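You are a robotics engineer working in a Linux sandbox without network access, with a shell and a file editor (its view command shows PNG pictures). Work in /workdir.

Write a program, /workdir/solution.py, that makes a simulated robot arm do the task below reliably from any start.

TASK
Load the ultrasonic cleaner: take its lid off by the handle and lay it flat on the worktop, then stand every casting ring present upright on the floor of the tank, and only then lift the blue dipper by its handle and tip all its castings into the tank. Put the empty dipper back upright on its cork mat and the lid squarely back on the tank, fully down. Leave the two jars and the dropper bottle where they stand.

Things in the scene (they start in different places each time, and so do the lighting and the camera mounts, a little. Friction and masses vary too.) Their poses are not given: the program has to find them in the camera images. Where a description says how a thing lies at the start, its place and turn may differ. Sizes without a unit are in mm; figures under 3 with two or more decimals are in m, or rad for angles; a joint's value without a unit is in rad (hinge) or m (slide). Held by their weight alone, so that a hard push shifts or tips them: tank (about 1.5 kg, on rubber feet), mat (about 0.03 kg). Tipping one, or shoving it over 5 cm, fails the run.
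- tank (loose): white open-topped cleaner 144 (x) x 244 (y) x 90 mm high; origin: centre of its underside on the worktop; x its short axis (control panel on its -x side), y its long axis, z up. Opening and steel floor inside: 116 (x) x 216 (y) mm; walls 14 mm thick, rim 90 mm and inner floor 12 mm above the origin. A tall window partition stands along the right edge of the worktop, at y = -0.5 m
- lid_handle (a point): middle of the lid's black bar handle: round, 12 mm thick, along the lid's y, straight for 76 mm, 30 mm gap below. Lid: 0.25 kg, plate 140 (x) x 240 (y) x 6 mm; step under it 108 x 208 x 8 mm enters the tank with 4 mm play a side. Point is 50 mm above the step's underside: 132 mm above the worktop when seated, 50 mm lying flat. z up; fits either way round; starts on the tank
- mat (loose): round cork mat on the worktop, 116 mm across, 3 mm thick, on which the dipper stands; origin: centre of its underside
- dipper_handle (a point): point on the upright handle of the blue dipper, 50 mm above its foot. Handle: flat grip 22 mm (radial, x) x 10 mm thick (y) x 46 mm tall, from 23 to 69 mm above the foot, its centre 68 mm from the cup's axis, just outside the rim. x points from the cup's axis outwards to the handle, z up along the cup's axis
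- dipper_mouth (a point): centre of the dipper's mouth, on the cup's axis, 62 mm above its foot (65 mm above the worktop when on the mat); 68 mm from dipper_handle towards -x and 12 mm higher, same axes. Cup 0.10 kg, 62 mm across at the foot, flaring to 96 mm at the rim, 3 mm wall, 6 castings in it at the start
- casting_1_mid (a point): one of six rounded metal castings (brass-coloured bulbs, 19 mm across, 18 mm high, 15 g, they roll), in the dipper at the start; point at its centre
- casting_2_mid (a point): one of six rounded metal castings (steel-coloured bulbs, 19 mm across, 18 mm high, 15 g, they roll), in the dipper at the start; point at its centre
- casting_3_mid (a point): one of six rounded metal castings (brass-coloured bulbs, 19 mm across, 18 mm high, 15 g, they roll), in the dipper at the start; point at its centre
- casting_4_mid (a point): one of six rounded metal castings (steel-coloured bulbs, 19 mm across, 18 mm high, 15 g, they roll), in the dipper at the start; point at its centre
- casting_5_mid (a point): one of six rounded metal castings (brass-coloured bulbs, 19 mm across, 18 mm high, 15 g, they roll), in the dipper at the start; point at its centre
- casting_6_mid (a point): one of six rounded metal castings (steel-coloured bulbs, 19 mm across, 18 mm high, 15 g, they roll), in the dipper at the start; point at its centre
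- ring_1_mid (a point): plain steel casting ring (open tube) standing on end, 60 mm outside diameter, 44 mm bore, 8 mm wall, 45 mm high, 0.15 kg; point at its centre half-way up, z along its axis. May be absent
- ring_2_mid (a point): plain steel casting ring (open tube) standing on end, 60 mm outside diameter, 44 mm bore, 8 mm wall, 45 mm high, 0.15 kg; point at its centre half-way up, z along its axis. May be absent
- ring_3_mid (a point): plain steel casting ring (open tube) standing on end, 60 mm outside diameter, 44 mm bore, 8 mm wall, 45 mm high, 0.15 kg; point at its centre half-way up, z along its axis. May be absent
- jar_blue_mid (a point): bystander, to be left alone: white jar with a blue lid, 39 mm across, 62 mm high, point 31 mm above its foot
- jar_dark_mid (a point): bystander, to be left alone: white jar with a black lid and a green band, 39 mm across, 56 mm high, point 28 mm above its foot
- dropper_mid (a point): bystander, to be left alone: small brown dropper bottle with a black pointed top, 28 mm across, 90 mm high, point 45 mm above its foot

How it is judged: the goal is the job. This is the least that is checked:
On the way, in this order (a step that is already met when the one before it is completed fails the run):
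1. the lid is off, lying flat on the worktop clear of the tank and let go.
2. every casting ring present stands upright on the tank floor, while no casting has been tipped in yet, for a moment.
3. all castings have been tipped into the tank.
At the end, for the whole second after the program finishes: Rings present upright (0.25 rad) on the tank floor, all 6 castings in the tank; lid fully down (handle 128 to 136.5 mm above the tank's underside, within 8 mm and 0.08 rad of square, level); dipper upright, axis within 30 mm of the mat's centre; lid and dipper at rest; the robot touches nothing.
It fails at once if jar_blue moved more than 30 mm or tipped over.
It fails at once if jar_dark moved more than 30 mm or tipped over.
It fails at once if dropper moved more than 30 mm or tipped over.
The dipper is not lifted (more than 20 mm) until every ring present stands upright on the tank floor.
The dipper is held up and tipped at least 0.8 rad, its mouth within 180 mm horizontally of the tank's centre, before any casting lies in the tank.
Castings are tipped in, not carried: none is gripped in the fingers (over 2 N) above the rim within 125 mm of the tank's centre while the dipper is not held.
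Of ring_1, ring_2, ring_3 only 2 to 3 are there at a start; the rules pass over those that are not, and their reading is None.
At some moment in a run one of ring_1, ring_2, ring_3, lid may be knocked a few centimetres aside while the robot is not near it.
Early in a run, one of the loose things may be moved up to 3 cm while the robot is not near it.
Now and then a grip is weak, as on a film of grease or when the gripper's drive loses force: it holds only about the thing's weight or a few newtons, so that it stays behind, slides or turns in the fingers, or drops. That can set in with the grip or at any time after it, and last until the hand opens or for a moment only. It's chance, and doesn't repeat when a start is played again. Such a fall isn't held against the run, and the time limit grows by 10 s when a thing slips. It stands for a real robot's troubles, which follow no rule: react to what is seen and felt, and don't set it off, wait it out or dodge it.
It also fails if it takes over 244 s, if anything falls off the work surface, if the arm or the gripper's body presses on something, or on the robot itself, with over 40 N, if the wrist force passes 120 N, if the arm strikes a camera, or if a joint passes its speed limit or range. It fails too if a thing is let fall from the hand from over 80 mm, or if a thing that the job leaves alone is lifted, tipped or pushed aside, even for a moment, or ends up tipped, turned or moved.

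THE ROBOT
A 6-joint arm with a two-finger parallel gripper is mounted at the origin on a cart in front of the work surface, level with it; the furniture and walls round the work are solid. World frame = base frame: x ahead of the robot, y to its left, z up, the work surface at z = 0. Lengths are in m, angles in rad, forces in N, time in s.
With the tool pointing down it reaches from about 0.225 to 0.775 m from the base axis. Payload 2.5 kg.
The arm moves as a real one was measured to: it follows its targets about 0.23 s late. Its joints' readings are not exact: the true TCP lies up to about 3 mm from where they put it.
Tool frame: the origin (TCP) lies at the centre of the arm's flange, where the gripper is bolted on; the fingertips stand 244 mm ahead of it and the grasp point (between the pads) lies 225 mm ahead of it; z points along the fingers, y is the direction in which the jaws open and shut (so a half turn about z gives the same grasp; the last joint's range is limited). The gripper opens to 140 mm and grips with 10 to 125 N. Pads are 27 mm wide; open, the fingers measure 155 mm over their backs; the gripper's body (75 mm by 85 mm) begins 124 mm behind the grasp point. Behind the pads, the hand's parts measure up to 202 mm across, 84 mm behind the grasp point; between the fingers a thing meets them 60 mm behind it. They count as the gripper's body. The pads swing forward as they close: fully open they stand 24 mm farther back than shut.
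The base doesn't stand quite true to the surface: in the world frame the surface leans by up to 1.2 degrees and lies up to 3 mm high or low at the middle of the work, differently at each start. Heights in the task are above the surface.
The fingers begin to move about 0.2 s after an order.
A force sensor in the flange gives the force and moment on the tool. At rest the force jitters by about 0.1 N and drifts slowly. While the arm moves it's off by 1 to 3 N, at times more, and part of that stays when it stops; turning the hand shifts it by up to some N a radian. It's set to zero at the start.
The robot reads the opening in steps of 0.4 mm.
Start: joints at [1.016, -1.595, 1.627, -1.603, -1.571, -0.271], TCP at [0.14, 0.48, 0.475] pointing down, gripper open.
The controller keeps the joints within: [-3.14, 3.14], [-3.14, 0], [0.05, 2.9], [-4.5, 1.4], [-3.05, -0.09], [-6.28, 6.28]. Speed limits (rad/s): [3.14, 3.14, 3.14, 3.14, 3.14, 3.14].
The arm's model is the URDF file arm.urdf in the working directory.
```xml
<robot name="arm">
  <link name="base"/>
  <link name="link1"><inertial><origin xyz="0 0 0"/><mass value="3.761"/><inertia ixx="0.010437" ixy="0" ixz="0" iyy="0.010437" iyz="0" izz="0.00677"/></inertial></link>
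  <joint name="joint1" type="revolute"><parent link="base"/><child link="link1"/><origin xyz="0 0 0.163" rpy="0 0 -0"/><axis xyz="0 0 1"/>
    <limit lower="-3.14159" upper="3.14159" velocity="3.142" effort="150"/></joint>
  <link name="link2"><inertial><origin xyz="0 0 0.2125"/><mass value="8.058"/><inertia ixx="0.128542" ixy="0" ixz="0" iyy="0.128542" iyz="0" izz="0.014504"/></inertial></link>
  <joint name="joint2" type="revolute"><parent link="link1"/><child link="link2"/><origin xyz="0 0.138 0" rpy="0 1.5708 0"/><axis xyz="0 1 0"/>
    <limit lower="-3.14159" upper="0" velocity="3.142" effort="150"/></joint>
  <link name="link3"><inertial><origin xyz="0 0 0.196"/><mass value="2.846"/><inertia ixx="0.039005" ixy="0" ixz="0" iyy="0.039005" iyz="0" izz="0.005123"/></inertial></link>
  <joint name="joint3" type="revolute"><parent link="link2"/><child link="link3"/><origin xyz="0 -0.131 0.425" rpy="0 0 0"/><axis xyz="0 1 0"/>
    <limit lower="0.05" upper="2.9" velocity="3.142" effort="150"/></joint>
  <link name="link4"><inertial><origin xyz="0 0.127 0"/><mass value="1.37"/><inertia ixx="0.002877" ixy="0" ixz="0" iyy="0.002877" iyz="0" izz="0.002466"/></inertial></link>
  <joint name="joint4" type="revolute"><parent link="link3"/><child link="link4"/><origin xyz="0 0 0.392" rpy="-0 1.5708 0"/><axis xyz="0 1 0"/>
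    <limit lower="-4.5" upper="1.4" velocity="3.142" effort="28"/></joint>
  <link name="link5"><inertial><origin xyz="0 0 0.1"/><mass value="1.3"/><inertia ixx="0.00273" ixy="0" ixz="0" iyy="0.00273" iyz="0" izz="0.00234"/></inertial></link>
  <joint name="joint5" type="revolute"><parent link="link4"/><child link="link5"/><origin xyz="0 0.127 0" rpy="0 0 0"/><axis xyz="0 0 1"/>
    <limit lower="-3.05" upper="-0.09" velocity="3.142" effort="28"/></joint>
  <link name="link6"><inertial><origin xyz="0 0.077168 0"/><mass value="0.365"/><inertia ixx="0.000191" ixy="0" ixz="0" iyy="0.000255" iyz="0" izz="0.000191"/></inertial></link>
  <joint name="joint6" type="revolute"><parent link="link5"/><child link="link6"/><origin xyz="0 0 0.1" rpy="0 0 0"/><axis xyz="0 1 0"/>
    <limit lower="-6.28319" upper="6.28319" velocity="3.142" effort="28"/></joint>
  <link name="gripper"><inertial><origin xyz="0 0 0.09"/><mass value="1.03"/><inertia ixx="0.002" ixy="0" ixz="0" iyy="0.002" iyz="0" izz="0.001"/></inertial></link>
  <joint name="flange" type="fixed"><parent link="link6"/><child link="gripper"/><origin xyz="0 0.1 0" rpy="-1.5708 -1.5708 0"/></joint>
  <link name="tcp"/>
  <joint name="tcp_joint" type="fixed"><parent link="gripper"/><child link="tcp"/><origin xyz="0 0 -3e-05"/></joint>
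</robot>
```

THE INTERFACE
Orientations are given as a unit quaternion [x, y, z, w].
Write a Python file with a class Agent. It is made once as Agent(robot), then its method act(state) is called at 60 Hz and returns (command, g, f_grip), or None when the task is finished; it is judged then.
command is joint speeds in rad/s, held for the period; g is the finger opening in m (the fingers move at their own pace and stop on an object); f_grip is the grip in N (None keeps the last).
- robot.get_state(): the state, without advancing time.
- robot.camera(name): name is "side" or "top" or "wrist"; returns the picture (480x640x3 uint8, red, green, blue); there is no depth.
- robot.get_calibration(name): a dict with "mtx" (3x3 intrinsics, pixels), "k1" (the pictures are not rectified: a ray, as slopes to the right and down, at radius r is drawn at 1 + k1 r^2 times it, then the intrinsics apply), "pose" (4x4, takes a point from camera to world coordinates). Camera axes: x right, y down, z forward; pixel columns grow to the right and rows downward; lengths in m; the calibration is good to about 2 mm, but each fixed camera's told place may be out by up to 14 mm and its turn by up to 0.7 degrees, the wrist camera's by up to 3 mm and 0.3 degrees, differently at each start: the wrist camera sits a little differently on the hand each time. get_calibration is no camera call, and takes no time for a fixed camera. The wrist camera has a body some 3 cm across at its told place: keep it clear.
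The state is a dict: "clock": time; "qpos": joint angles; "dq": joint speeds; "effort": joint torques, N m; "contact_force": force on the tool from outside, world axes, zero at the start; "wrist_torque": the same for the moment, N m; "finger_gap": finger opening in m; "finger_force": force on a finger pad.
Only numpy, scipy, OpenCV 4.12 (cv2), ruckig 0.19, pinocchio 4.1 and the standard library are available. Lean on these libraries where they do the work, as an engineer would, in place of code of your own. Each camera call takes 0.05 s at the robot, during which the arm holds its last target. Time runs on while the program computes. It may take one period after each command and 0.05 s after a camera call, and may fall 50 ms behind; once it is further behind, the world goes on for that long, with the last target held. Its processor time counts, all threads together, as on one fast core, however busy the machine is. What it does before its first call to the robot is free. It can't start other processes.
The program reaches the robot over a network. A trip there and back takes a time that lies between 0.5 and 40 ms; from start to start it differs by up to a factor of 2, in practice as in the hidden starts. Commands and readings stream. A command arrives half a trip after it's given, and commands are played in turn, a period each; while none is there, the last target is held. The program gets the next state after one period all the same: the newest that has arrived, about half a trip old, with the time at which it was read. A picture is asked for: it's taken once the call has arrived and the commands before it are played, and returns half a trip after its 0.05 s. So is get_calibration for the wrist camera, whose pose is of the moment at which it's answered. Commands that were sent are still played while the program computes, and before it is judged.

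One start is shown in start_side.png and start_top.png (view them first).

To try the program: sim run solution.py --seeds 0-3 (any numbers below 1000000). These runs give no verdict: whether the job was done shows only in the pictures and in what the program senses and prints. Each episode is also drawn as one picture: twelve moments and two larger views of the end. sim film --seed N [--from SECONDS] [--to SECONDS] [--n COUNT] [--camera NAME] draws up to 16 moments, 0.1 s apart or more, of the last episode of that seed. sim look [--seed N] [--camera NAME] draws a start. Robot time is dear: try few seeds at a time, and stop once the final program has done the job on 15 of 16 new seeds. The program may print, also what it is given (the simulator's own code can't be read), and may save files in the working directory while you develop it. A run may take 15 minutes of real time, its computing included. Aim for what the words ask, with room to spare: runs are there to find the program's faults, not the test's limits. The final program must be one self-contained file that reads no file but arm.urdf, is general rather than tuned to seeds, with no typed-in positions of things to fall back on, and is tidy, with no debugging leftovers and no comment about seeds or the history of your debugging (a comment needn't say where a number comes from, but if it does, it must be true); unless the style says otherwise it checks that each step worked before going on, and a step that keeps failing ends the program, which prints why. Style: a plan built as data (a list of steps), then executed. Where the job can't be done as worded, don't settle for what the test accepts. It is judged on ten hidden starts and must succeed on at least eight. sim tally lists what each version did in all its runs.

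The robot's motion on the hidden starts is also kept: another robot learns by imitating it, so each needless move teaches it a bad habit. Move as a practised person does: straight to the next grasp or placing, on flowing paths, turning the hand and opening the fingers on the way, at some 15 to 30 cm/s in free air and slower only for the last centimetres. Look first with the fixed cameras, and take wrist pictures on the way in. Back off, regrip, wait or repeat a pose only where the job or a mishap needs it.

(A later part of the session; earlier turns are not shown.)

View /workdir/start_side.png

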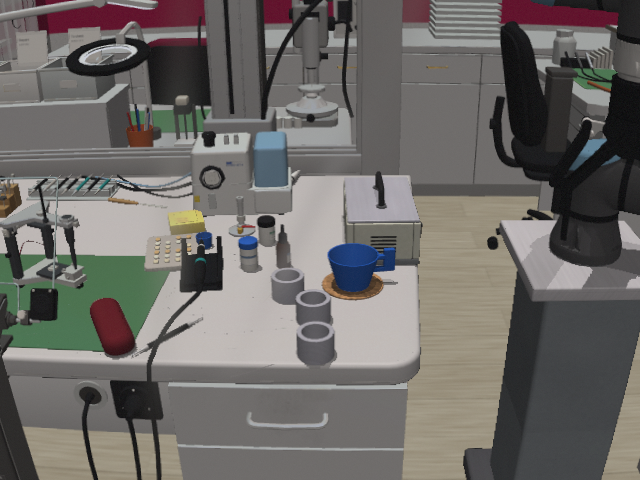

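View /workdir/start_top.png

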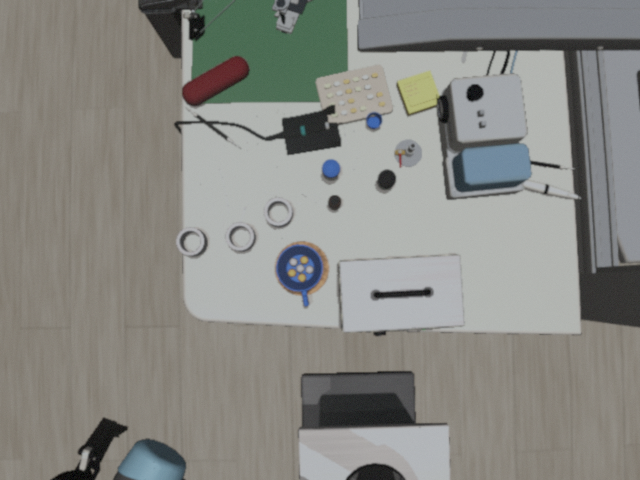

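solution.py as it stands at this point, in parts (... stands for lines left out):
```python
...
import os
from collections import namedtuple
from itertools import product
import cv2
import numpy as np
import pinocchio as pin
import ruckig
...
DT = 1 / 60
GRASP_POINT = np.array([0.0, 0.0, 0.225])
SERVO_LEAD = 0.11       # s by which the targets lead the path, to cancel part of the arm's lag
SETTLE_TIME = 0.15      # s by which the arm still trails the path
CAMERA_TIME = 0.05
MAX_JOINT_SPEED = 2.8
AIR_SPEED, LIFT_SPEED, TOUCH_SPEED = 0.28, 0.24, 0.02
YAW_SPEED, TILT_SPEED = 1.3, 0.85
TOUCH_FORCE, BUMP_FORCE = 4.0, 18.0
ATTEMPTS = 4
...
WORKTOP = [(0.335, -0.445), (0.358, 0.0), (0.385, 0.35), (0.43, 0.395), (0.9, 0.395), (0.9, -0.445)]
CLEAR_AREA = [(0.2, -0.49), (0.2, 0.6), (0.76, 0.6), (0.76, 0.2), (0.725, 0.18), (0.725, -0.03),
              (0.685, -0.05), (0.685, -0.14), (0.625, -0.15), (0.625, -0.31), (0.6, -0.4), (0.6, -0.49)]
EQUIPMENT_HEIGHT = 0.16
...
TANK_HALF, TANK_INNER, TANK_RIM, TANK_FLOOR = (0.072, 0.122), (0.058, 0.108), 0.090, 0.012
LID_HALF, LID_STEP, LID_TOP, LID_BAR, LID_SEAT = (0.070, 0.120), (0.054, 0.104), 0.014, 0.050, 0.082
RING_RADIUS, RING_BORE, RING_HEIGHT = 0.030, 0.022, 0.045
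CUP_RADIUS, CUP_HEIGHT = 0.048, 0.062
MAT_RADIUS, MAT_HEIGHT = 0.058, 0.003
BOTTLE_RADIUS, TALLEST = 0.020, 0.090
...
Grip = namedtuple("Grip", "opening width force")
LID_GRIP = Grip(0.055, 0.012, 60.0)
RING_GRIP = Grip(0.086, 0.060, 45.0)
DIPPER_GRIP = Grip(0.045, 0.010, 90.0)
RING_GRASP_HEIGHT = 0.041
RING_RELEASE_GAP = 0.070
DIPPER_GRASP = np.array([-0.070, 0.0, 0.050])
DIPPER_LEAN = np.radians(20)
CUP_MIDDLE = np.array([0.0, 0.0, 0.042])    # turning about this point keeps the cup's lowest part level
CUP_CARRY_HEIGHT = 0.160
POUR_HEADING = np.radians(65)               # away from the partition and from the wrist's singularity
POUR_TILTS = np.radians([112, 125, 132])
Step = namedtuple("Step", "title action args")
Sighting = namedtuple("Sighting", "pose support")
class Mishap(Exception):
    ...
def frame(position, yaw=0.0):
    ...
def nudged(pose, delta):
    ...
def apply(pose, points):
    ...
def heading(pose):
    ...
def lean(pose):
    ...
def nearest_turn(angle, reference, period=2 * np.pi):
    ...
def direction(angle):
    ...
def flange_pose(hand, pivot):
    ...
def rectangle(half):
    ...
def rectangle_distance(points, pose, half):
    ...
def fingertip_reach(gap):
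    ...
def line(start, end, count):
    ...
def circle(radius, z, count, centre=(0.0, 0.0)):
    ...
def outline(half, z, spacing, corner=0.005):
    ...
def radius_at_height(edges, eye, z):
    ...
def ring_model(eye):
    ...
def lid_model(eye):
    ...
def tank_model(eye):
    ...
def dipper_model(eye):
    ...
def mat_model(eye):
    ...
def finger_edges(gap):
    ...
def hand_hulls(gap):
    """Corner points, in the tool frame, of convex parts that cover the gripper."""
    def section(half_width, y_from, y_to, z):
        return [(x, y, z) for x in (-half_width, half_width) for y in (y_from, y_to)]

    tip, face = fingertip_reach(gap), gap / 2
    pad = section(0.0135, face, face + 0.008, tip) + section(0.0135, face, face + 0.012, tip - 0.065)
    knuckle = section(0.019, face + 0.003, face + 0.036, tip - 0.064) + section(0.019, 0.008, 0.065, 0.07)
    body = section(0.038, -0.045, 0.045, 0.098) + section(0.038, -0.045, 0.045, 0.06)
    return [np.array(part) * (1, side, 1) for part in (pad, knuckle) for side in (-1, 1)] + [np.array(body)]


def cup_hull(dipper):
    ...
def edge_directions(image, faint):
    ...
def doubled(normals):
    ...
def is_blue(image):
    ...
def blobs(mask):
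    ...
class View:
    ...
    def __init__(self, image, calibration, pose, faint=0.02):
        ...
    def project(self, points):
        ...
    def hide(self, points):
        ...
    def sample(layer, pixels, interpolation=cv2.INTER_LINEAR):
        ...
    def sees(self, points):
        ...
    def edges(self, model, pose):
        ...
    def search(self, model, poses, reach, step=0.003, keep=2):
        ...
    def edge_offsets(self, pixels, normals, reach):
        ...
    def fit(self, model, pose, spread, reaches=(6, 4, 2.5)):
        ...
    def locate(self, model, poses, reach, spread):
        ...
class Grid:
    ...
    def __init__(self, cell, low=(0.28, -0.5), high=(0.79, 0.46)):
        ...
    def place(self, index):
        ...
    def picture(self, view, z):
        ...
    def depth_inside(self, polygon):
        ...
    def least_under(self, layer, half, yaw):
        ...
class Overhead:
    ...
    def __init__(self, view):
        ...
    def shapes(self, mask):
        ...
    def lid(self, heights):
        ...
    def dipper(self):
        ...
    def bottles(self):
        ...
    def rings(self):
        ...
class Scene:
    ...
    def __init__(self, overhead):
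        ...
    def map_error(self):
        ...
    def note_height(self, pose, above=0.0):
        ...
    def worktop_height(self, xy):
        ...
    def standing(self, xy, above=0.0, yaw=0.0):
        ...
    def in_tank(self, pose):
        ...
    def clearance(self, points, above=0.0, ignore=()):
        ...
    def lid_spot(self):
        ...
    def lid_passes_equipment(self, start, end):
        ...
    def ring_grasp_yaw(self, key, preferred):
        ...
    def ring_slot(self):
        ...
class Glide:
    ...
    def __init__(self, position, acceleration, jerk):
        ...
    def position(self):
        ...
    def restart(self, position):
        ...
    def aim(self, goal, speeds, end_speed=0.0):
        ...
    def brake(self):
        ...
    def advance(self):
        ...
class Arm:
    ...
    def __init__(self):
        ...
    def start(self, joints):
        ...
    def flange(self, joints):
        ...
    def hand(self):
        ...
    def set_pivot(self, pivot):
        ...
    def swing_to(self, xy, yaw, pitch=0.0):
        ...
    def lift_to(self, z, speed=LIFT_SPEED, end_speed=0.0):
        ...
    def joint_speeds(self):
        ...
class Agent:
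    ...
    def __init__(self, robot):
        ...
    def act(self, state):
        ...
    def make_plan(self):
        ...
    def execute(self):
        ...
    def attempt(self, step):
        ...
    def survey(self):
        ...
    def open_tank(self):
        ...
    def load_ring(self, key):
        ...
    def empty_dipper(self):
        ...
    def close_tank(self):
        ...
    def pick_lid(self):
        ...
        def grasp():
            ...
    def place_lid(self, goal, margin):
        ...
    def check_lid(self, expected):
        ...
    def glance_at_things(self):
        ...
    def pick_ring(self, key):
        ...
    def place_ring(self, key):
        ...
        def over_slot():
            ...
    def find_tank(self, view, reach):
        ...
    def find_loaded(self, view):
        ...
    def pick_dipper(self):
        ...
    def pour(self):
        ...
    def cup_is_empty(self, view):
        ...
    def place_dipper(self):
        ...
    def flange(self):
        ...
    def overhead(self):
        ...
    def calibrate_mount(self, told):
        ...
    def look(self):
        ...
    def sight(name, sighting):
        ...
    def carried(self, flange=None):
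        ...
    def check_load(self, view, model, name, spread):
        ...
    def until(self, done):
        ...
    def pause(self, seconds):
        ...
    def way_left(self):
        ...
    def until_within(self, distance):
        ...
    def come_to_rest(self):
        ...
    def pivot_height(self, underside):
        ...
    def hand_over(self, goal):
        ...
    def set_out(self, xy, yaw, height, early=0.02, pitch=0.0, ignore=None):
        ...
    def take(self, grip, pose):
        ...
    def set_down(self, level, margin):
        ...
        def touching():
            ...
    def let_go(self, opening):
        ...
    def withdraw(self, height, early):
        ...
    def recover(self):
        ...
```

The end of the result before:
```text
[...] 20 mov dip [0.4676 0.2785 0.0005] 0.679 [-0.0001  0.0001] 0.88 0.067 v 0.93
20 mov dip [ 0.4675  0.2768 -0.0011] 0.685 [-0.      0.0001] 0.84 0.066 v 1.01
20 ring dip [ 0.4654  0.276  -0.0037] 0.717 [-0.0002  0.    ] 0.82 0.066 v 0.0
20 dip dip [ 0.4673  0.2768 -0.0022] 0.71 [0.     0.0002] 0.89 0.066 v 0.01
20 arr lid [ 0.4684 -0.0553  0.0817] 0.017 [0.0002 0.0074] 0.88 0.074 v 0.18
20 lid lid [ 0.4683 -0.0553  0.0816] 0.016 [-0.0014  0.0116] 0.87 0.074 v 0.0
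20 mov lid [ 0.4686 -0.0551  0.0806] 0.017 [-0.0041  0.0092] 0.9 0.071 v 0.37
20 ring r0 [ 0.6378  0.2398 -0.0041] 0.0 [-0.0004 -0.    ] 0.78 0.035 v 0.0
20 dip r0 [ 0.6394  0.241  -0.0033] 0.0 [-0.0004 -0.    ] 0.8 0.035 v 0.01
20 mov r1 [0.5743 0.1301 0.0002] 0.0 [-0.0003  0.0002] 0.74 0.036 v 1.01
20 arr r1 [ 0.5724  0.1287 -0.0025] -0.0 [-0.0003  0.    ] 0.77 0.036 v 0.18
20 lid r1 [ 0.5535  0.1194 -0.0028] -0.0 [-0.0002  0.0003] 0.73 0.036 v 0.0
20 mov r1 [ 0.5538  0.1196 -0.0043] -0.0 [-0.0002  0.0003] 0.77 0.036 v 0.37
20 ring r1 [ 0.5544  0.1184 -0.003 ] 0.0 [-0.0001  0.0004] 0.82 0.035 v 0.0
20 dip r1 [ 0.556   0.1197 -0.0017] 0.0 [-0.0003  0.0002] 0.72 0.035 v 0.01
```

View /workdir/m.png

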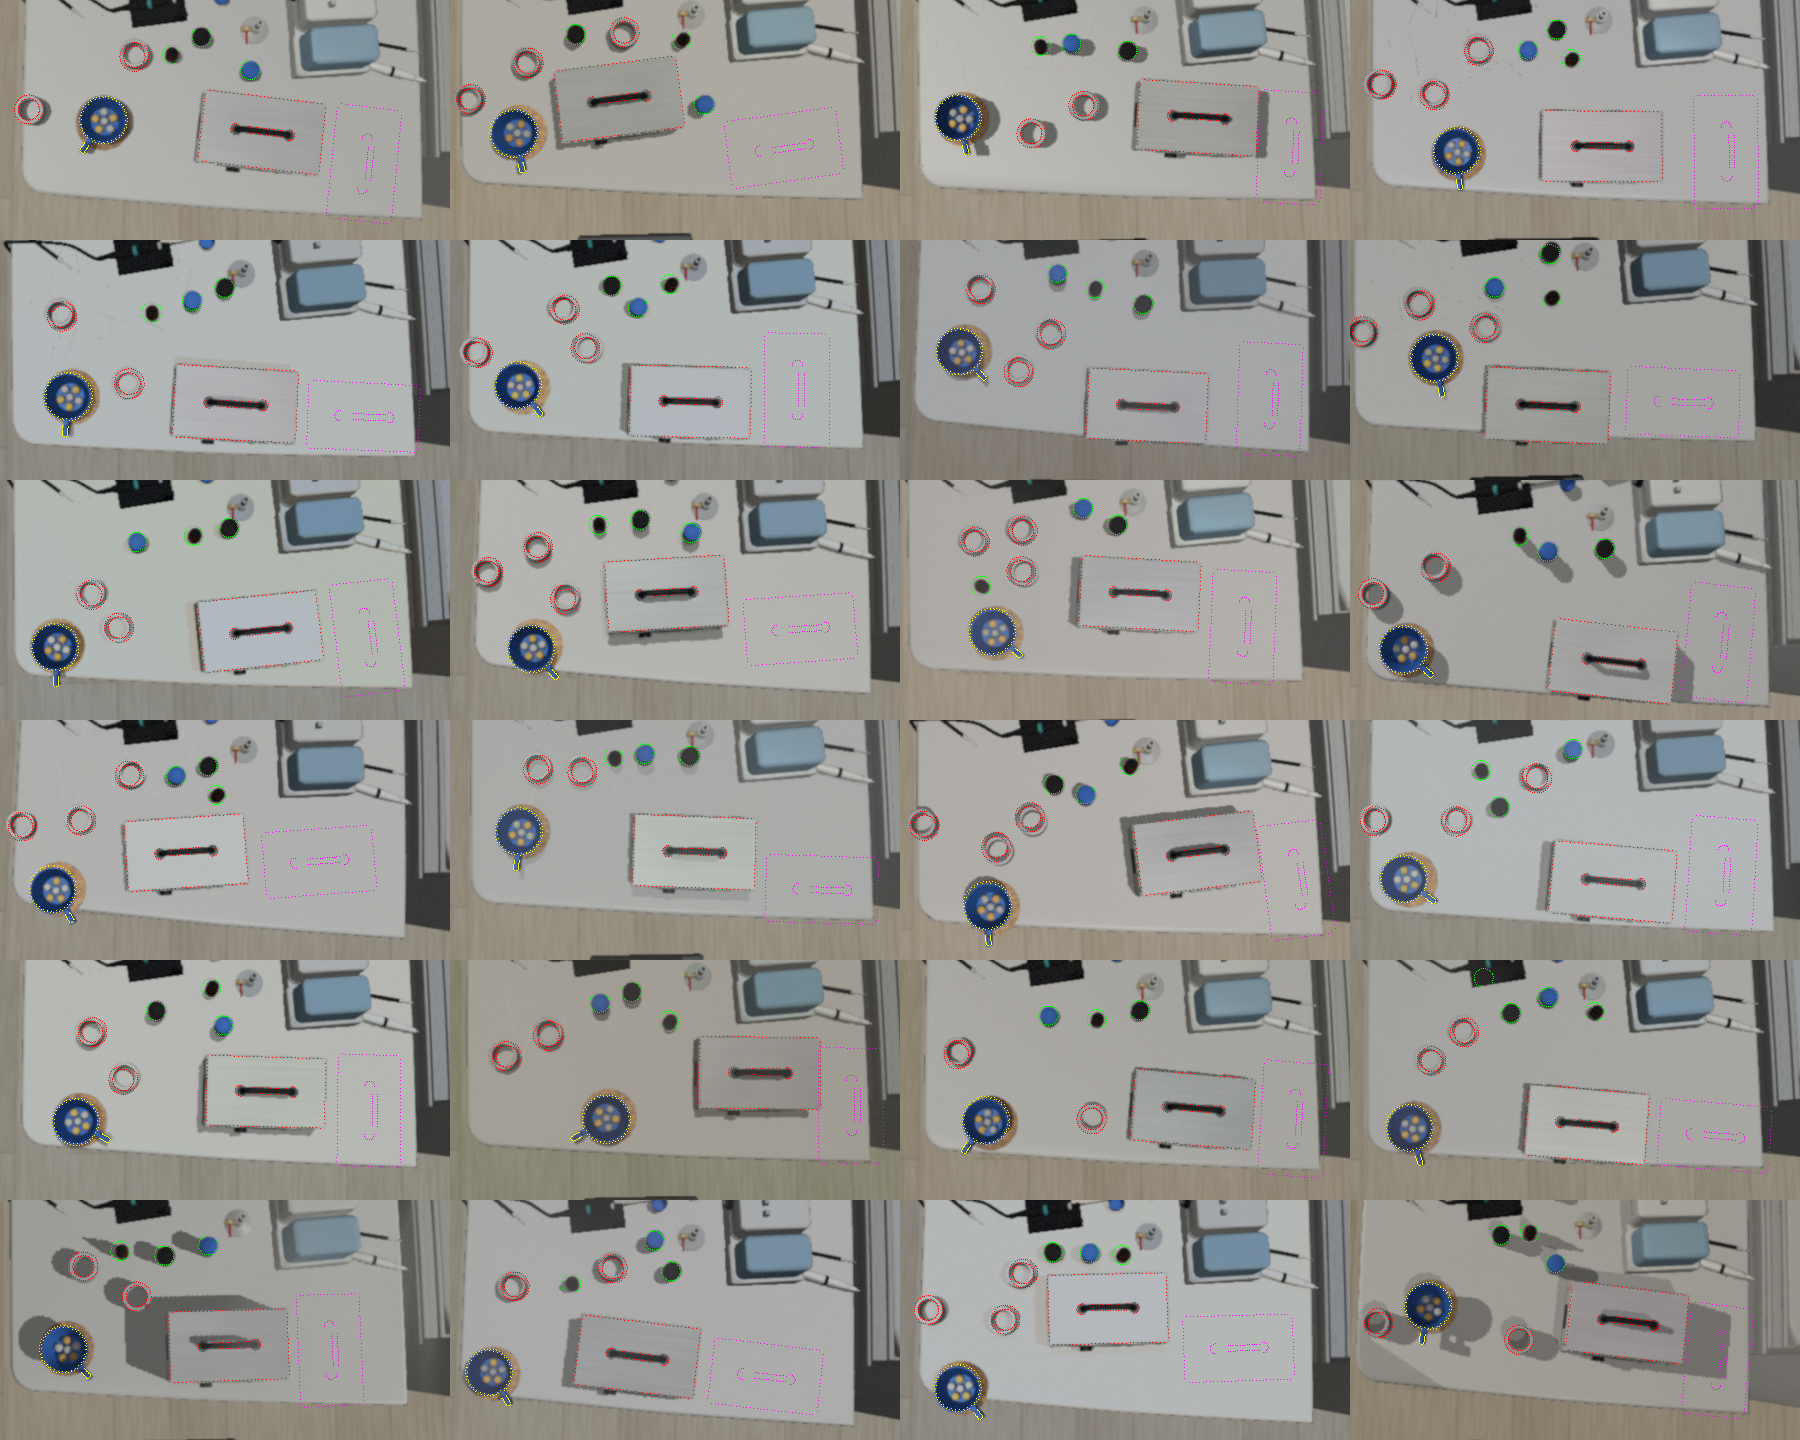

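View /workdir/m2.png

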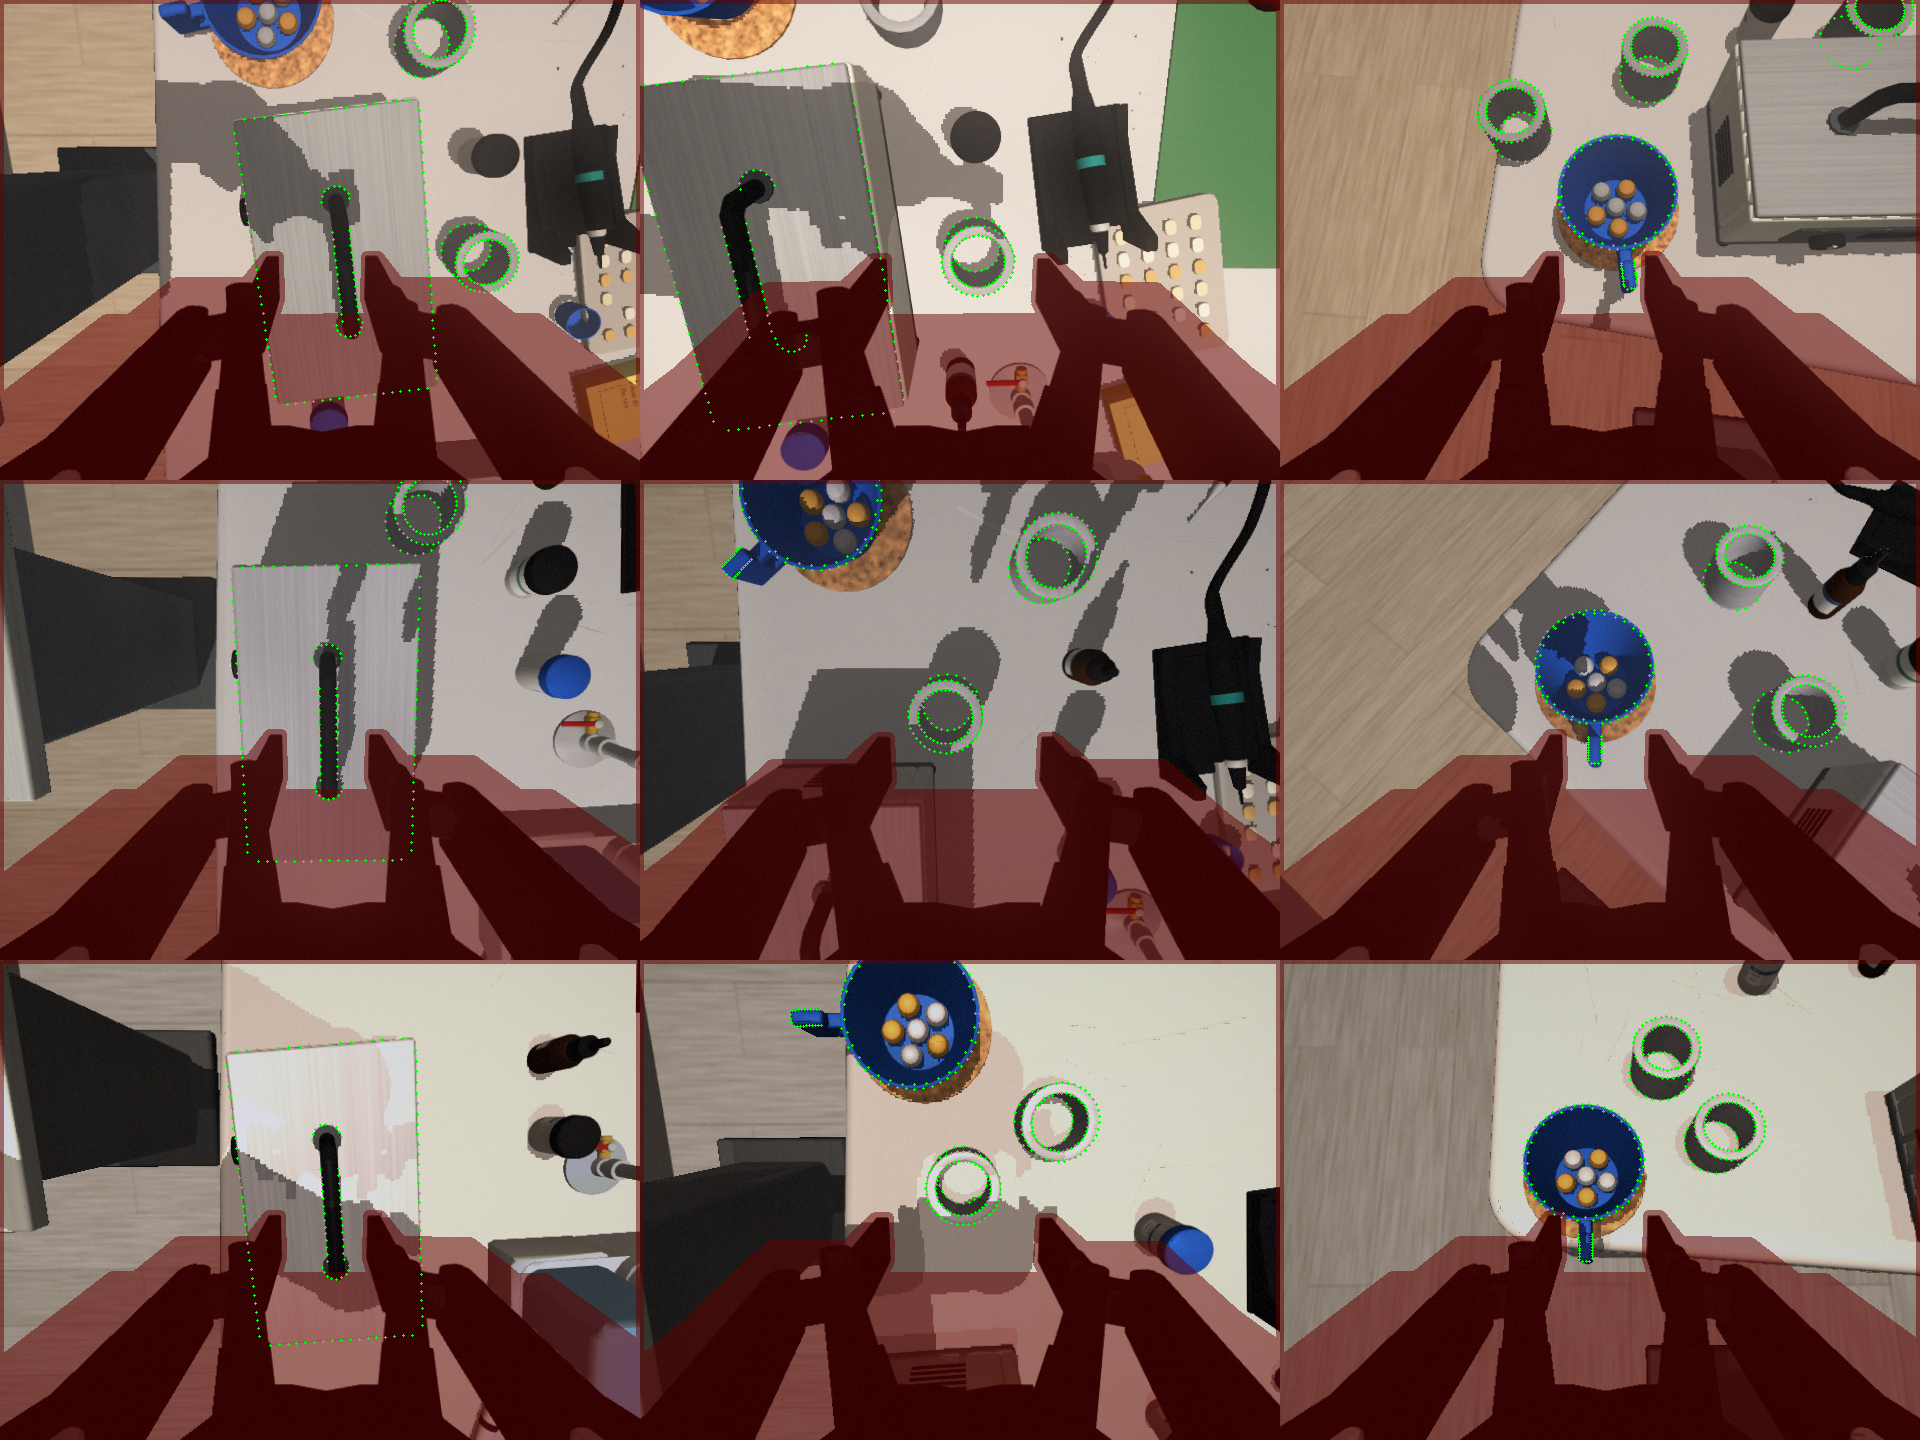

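```bash
cd /workdir; python - <<'E'
s=open('solution.py').read()
s=s.replace("knuckle = section(0.019, face + 0.003, face + 0.036, tip - 0.064) + section(0.019, 0.008, 0.065, 0.07)","knuckle = section(0.016, face + 0.002, face + 0.036, tip - 0.068) + section(0.017, 0.008, 0.065, 0.07)")
s=s.replace("body = section(0.038, -0.045, 0.045, 0.098) + section(0.038, -0.045, 0.045, 0.06)","body = section(0.016, -0.05, 0.05, 0.09) + section(0.016, -0.05, 0.05, 0.06)")
open('solution.py','w').write(s)
E
cat > wrap.py <<'E'

# ---- development wrapper
import pickle, hashlib
np.set_printoptions(precision=4,suppress=True,linewidth=200)
_Base=Agent;_fit=View.fit;_loc=View.locate;_cur=[None,0]
def _note(view,model,f):
    A=_cur[0]
    if hasattr(view,'idx'):
        A.fits.append((view.idx,model.__name__,f.pose.copy(),f.support,view.usable))
        A.ev.append(f"{A.state['clock']:.2f} pic{view.idx} {model.__name__} {f.pose[:3,3]} yaw {heading(f.pose):.3f} lean {lean(f.pose):.3f} s {f.support:.2f}")
def fit(s,model,*a,**k):
    f=_fit(s,model,*a,**k)
    if not _cur[1]:_note(s,model,f)
    return f
def loc(s,model,*a,**k):
    _cur[1]=1;f=_loc(s,model,*a,**k);_cur[1]=0;_note(s,model,f);return f
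View.fit=fit;View.locate=loc
class Agent(_Base):
    def __init__(s,r):
        s.log=[];s.pics=[];s.fits=[];s.ev=[];_cur[0]=s
        s.tag=hashlib.md5(np.asarray(r.get_calibration('top')['pose']).tobytes()).hexdigest()[:6]
        super().__init__(r)
    def look(s):
        v=super().look();v.idx=len(s.pics);s.pics.append((s.state['clock'],v.image,v.pose,s.state['finger_gap']));return v
    def set_down(s,level,*a,**k):
        r=yield from super().set_down(level,*a,**k)
        s.ev.append(f"{s.state['clock']:.2f} TOUCH err {1e3*(s.carried()[2,3]-level):.1f} mm at {s.carried()[:3,3]}");return r
    def take(s,*a,**k):
        yield from super().take(*a,**k);s.ev.append(f"{s.state['clock']:.2f} TAKE gap {s.state['finger_gap']:.4f} f {s.state['finger_force']:.1f} inhand {s.in_hand[:3,3]}")
    def attempt(s,step):
        s.ev.append(f"{s.state['clock']:.2f} STEP {step.title}");return (yield from super().attempt(step))
    def act(s,st):
        try: r=super().act(st)
        except Exception:
            import traceback;print(traceback.format_exc());r=None
        s.log.append((st,s.arm.hand,s.opening,s.held is not None,s.arm.pivot))
        if r is None:
            print('tag',s.tag)
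            pickle.dump(dict(log=s.log,pics=s.pics,fits=s.fits,ev=s.ev,lens=s.lens,mount=s.mount,top=(s.robot.camera('top'),s.robot.get_calibration('top')),side=s.robot.camera('side')),open(f'data/r_{s.tag}.pkl','wb'))
        return r
E
cat > go.sh <<'E'
cat solution.py wrap.py > dev.py; sim run dev.py --seeds $1 | tee last.log
grep -E "^seed [0-9]+:|tag " last.log | awk '/^seed/{gsub(":","",$2);s=$2} /tag /{print "mv data/r_"$2".pkl data/run"s".pkl"}' | sh
E
cat > show.py <<'E'
import pickle,sys,numpy as np,cv2,solution as S
d=pickle.load(open(f'data/run{sys.argv[1]}.pkl','rb'))
idx=[int(a) for a in sys.argv[2:]] or range(len(d['pics']))
if len(sys.argv)==2: print('\n'.join(d['ev']))
o=[]
for i in idx:
    t,im,pose,g=d['pics'][i];v=S.View(im,d['lens'],pose);m=im[...,::-1].copy()
    for j,n,p,s,u in d['fits']:
        if j==i and hasattr(S,n):
            for u in v.project(S.apply(p,v.edges(getattr(S,n),p)[0])): cv2.circle(m,(int(round(u[0])),int(round(u[1]))),1,(0,255,0) if s>.5 else (0,0,255),-1)
    cv2.putText(m,f'{i} {t:.1f}',(5,30),0,1,(0,0,255),2);o.append(m)
c=3 if len(o)<=9 else 5
while len(o)%c:o.append(o[0]*0)
M=np.vstack([np.hstack(o[i:i+c]) for i in range(0,len(o),c)])
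cv2.imwrite('m.png',cv2.resize(M,None,fx=1920/M.shape[1],fy=1920/M.shape[1],interpolation=cv2.INTER_AREA))
E
sh go.sh 8-8; python show.py 8
```

View /workdir/m.png

```text
seed 8: ran (19.83 s, 0.62 s of it while the program computed)
  peaks (forces smoothed over 0.04 s; joint_speed as a share of its limit): {'wrist_N': 39.53, 'joint_speed': 0.53}
  printed:
    7.8 s, lay the lid on the worktop: the hand bumped into something
    8.5 s, lay the lid on the worktop: the hand bumped into something
    11.4 s, lay the lid on the worktop: the hand bumped into something
    18.3 s, lay the lid on the worktop: the hand bumped into something
    Stopped: could not lay the lid on the worktop in 4 attempts.
    tag 640a8f
seed 8 drawn, picture: /workdir/pics/film_28_8.png
1 run
0.00 STEP survey the worktop
0.70 STEP lay the lid on the worktop
2.80 pic0 dipper_model [0.4359 0.2735 0.003 ] yaw 0.013 lean 0.000 s 0.00
2.83 pic0 ring_model [ 0.5542  0.233  -0.0042] yaw 0.000 lean 0.000 s 0.75
2.87 pic0 ring_model [ 0.4794  0.1809 -0.0037] yaw -0.000 lean 0.000 s 0.73
3.27 pic1 lid_model [ 0.466  -0.1128  0.0809] yaw 0.079 lean 0.011 s 0.87
3.88 pic2 lid_model [ 0.4645 -0.1112  0.0801] yaw 0.077 lean 0.009 s 0.89
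4.50 TAKE gap 0.0088 f 57.4 inhand [-0.0004  0.      0.2758]
5.99 pic3 lid_model [ 0.4506 -0.2996  0.1146] yaw 1.097 lean 0.009 s 0.89
9.74 pic4 lid_model [ 0.4447 -0.3595  0.0819] yaw 1.392 lean 0.004 s 0.84
11.41 TOUCH err -2.5 mm at [ 0.4449 -0.36   -0.0019]
14.47 pic5 lid_model [ 0.4425 -0.3613 -0.0026] yaw 1.384 lean 0.019 s 0.90
15.18 pic6 lid_model [ 0.4423 -0.3606 -0.0027] yaw 1.386 lean 0.024 s 0.91
15.91 TAKE gap 0.0088 f 58.2 inhand [-0.0008  0.      0.2751]
16.62 pic7 lid_model [ 0.4431 -0.3602  0.0841] yaw 1.385 lean 0.032 s 0.87
18.25 TOUCH err -1.7 mm at [ 0.4448 -0.3598 -0.0012]
```

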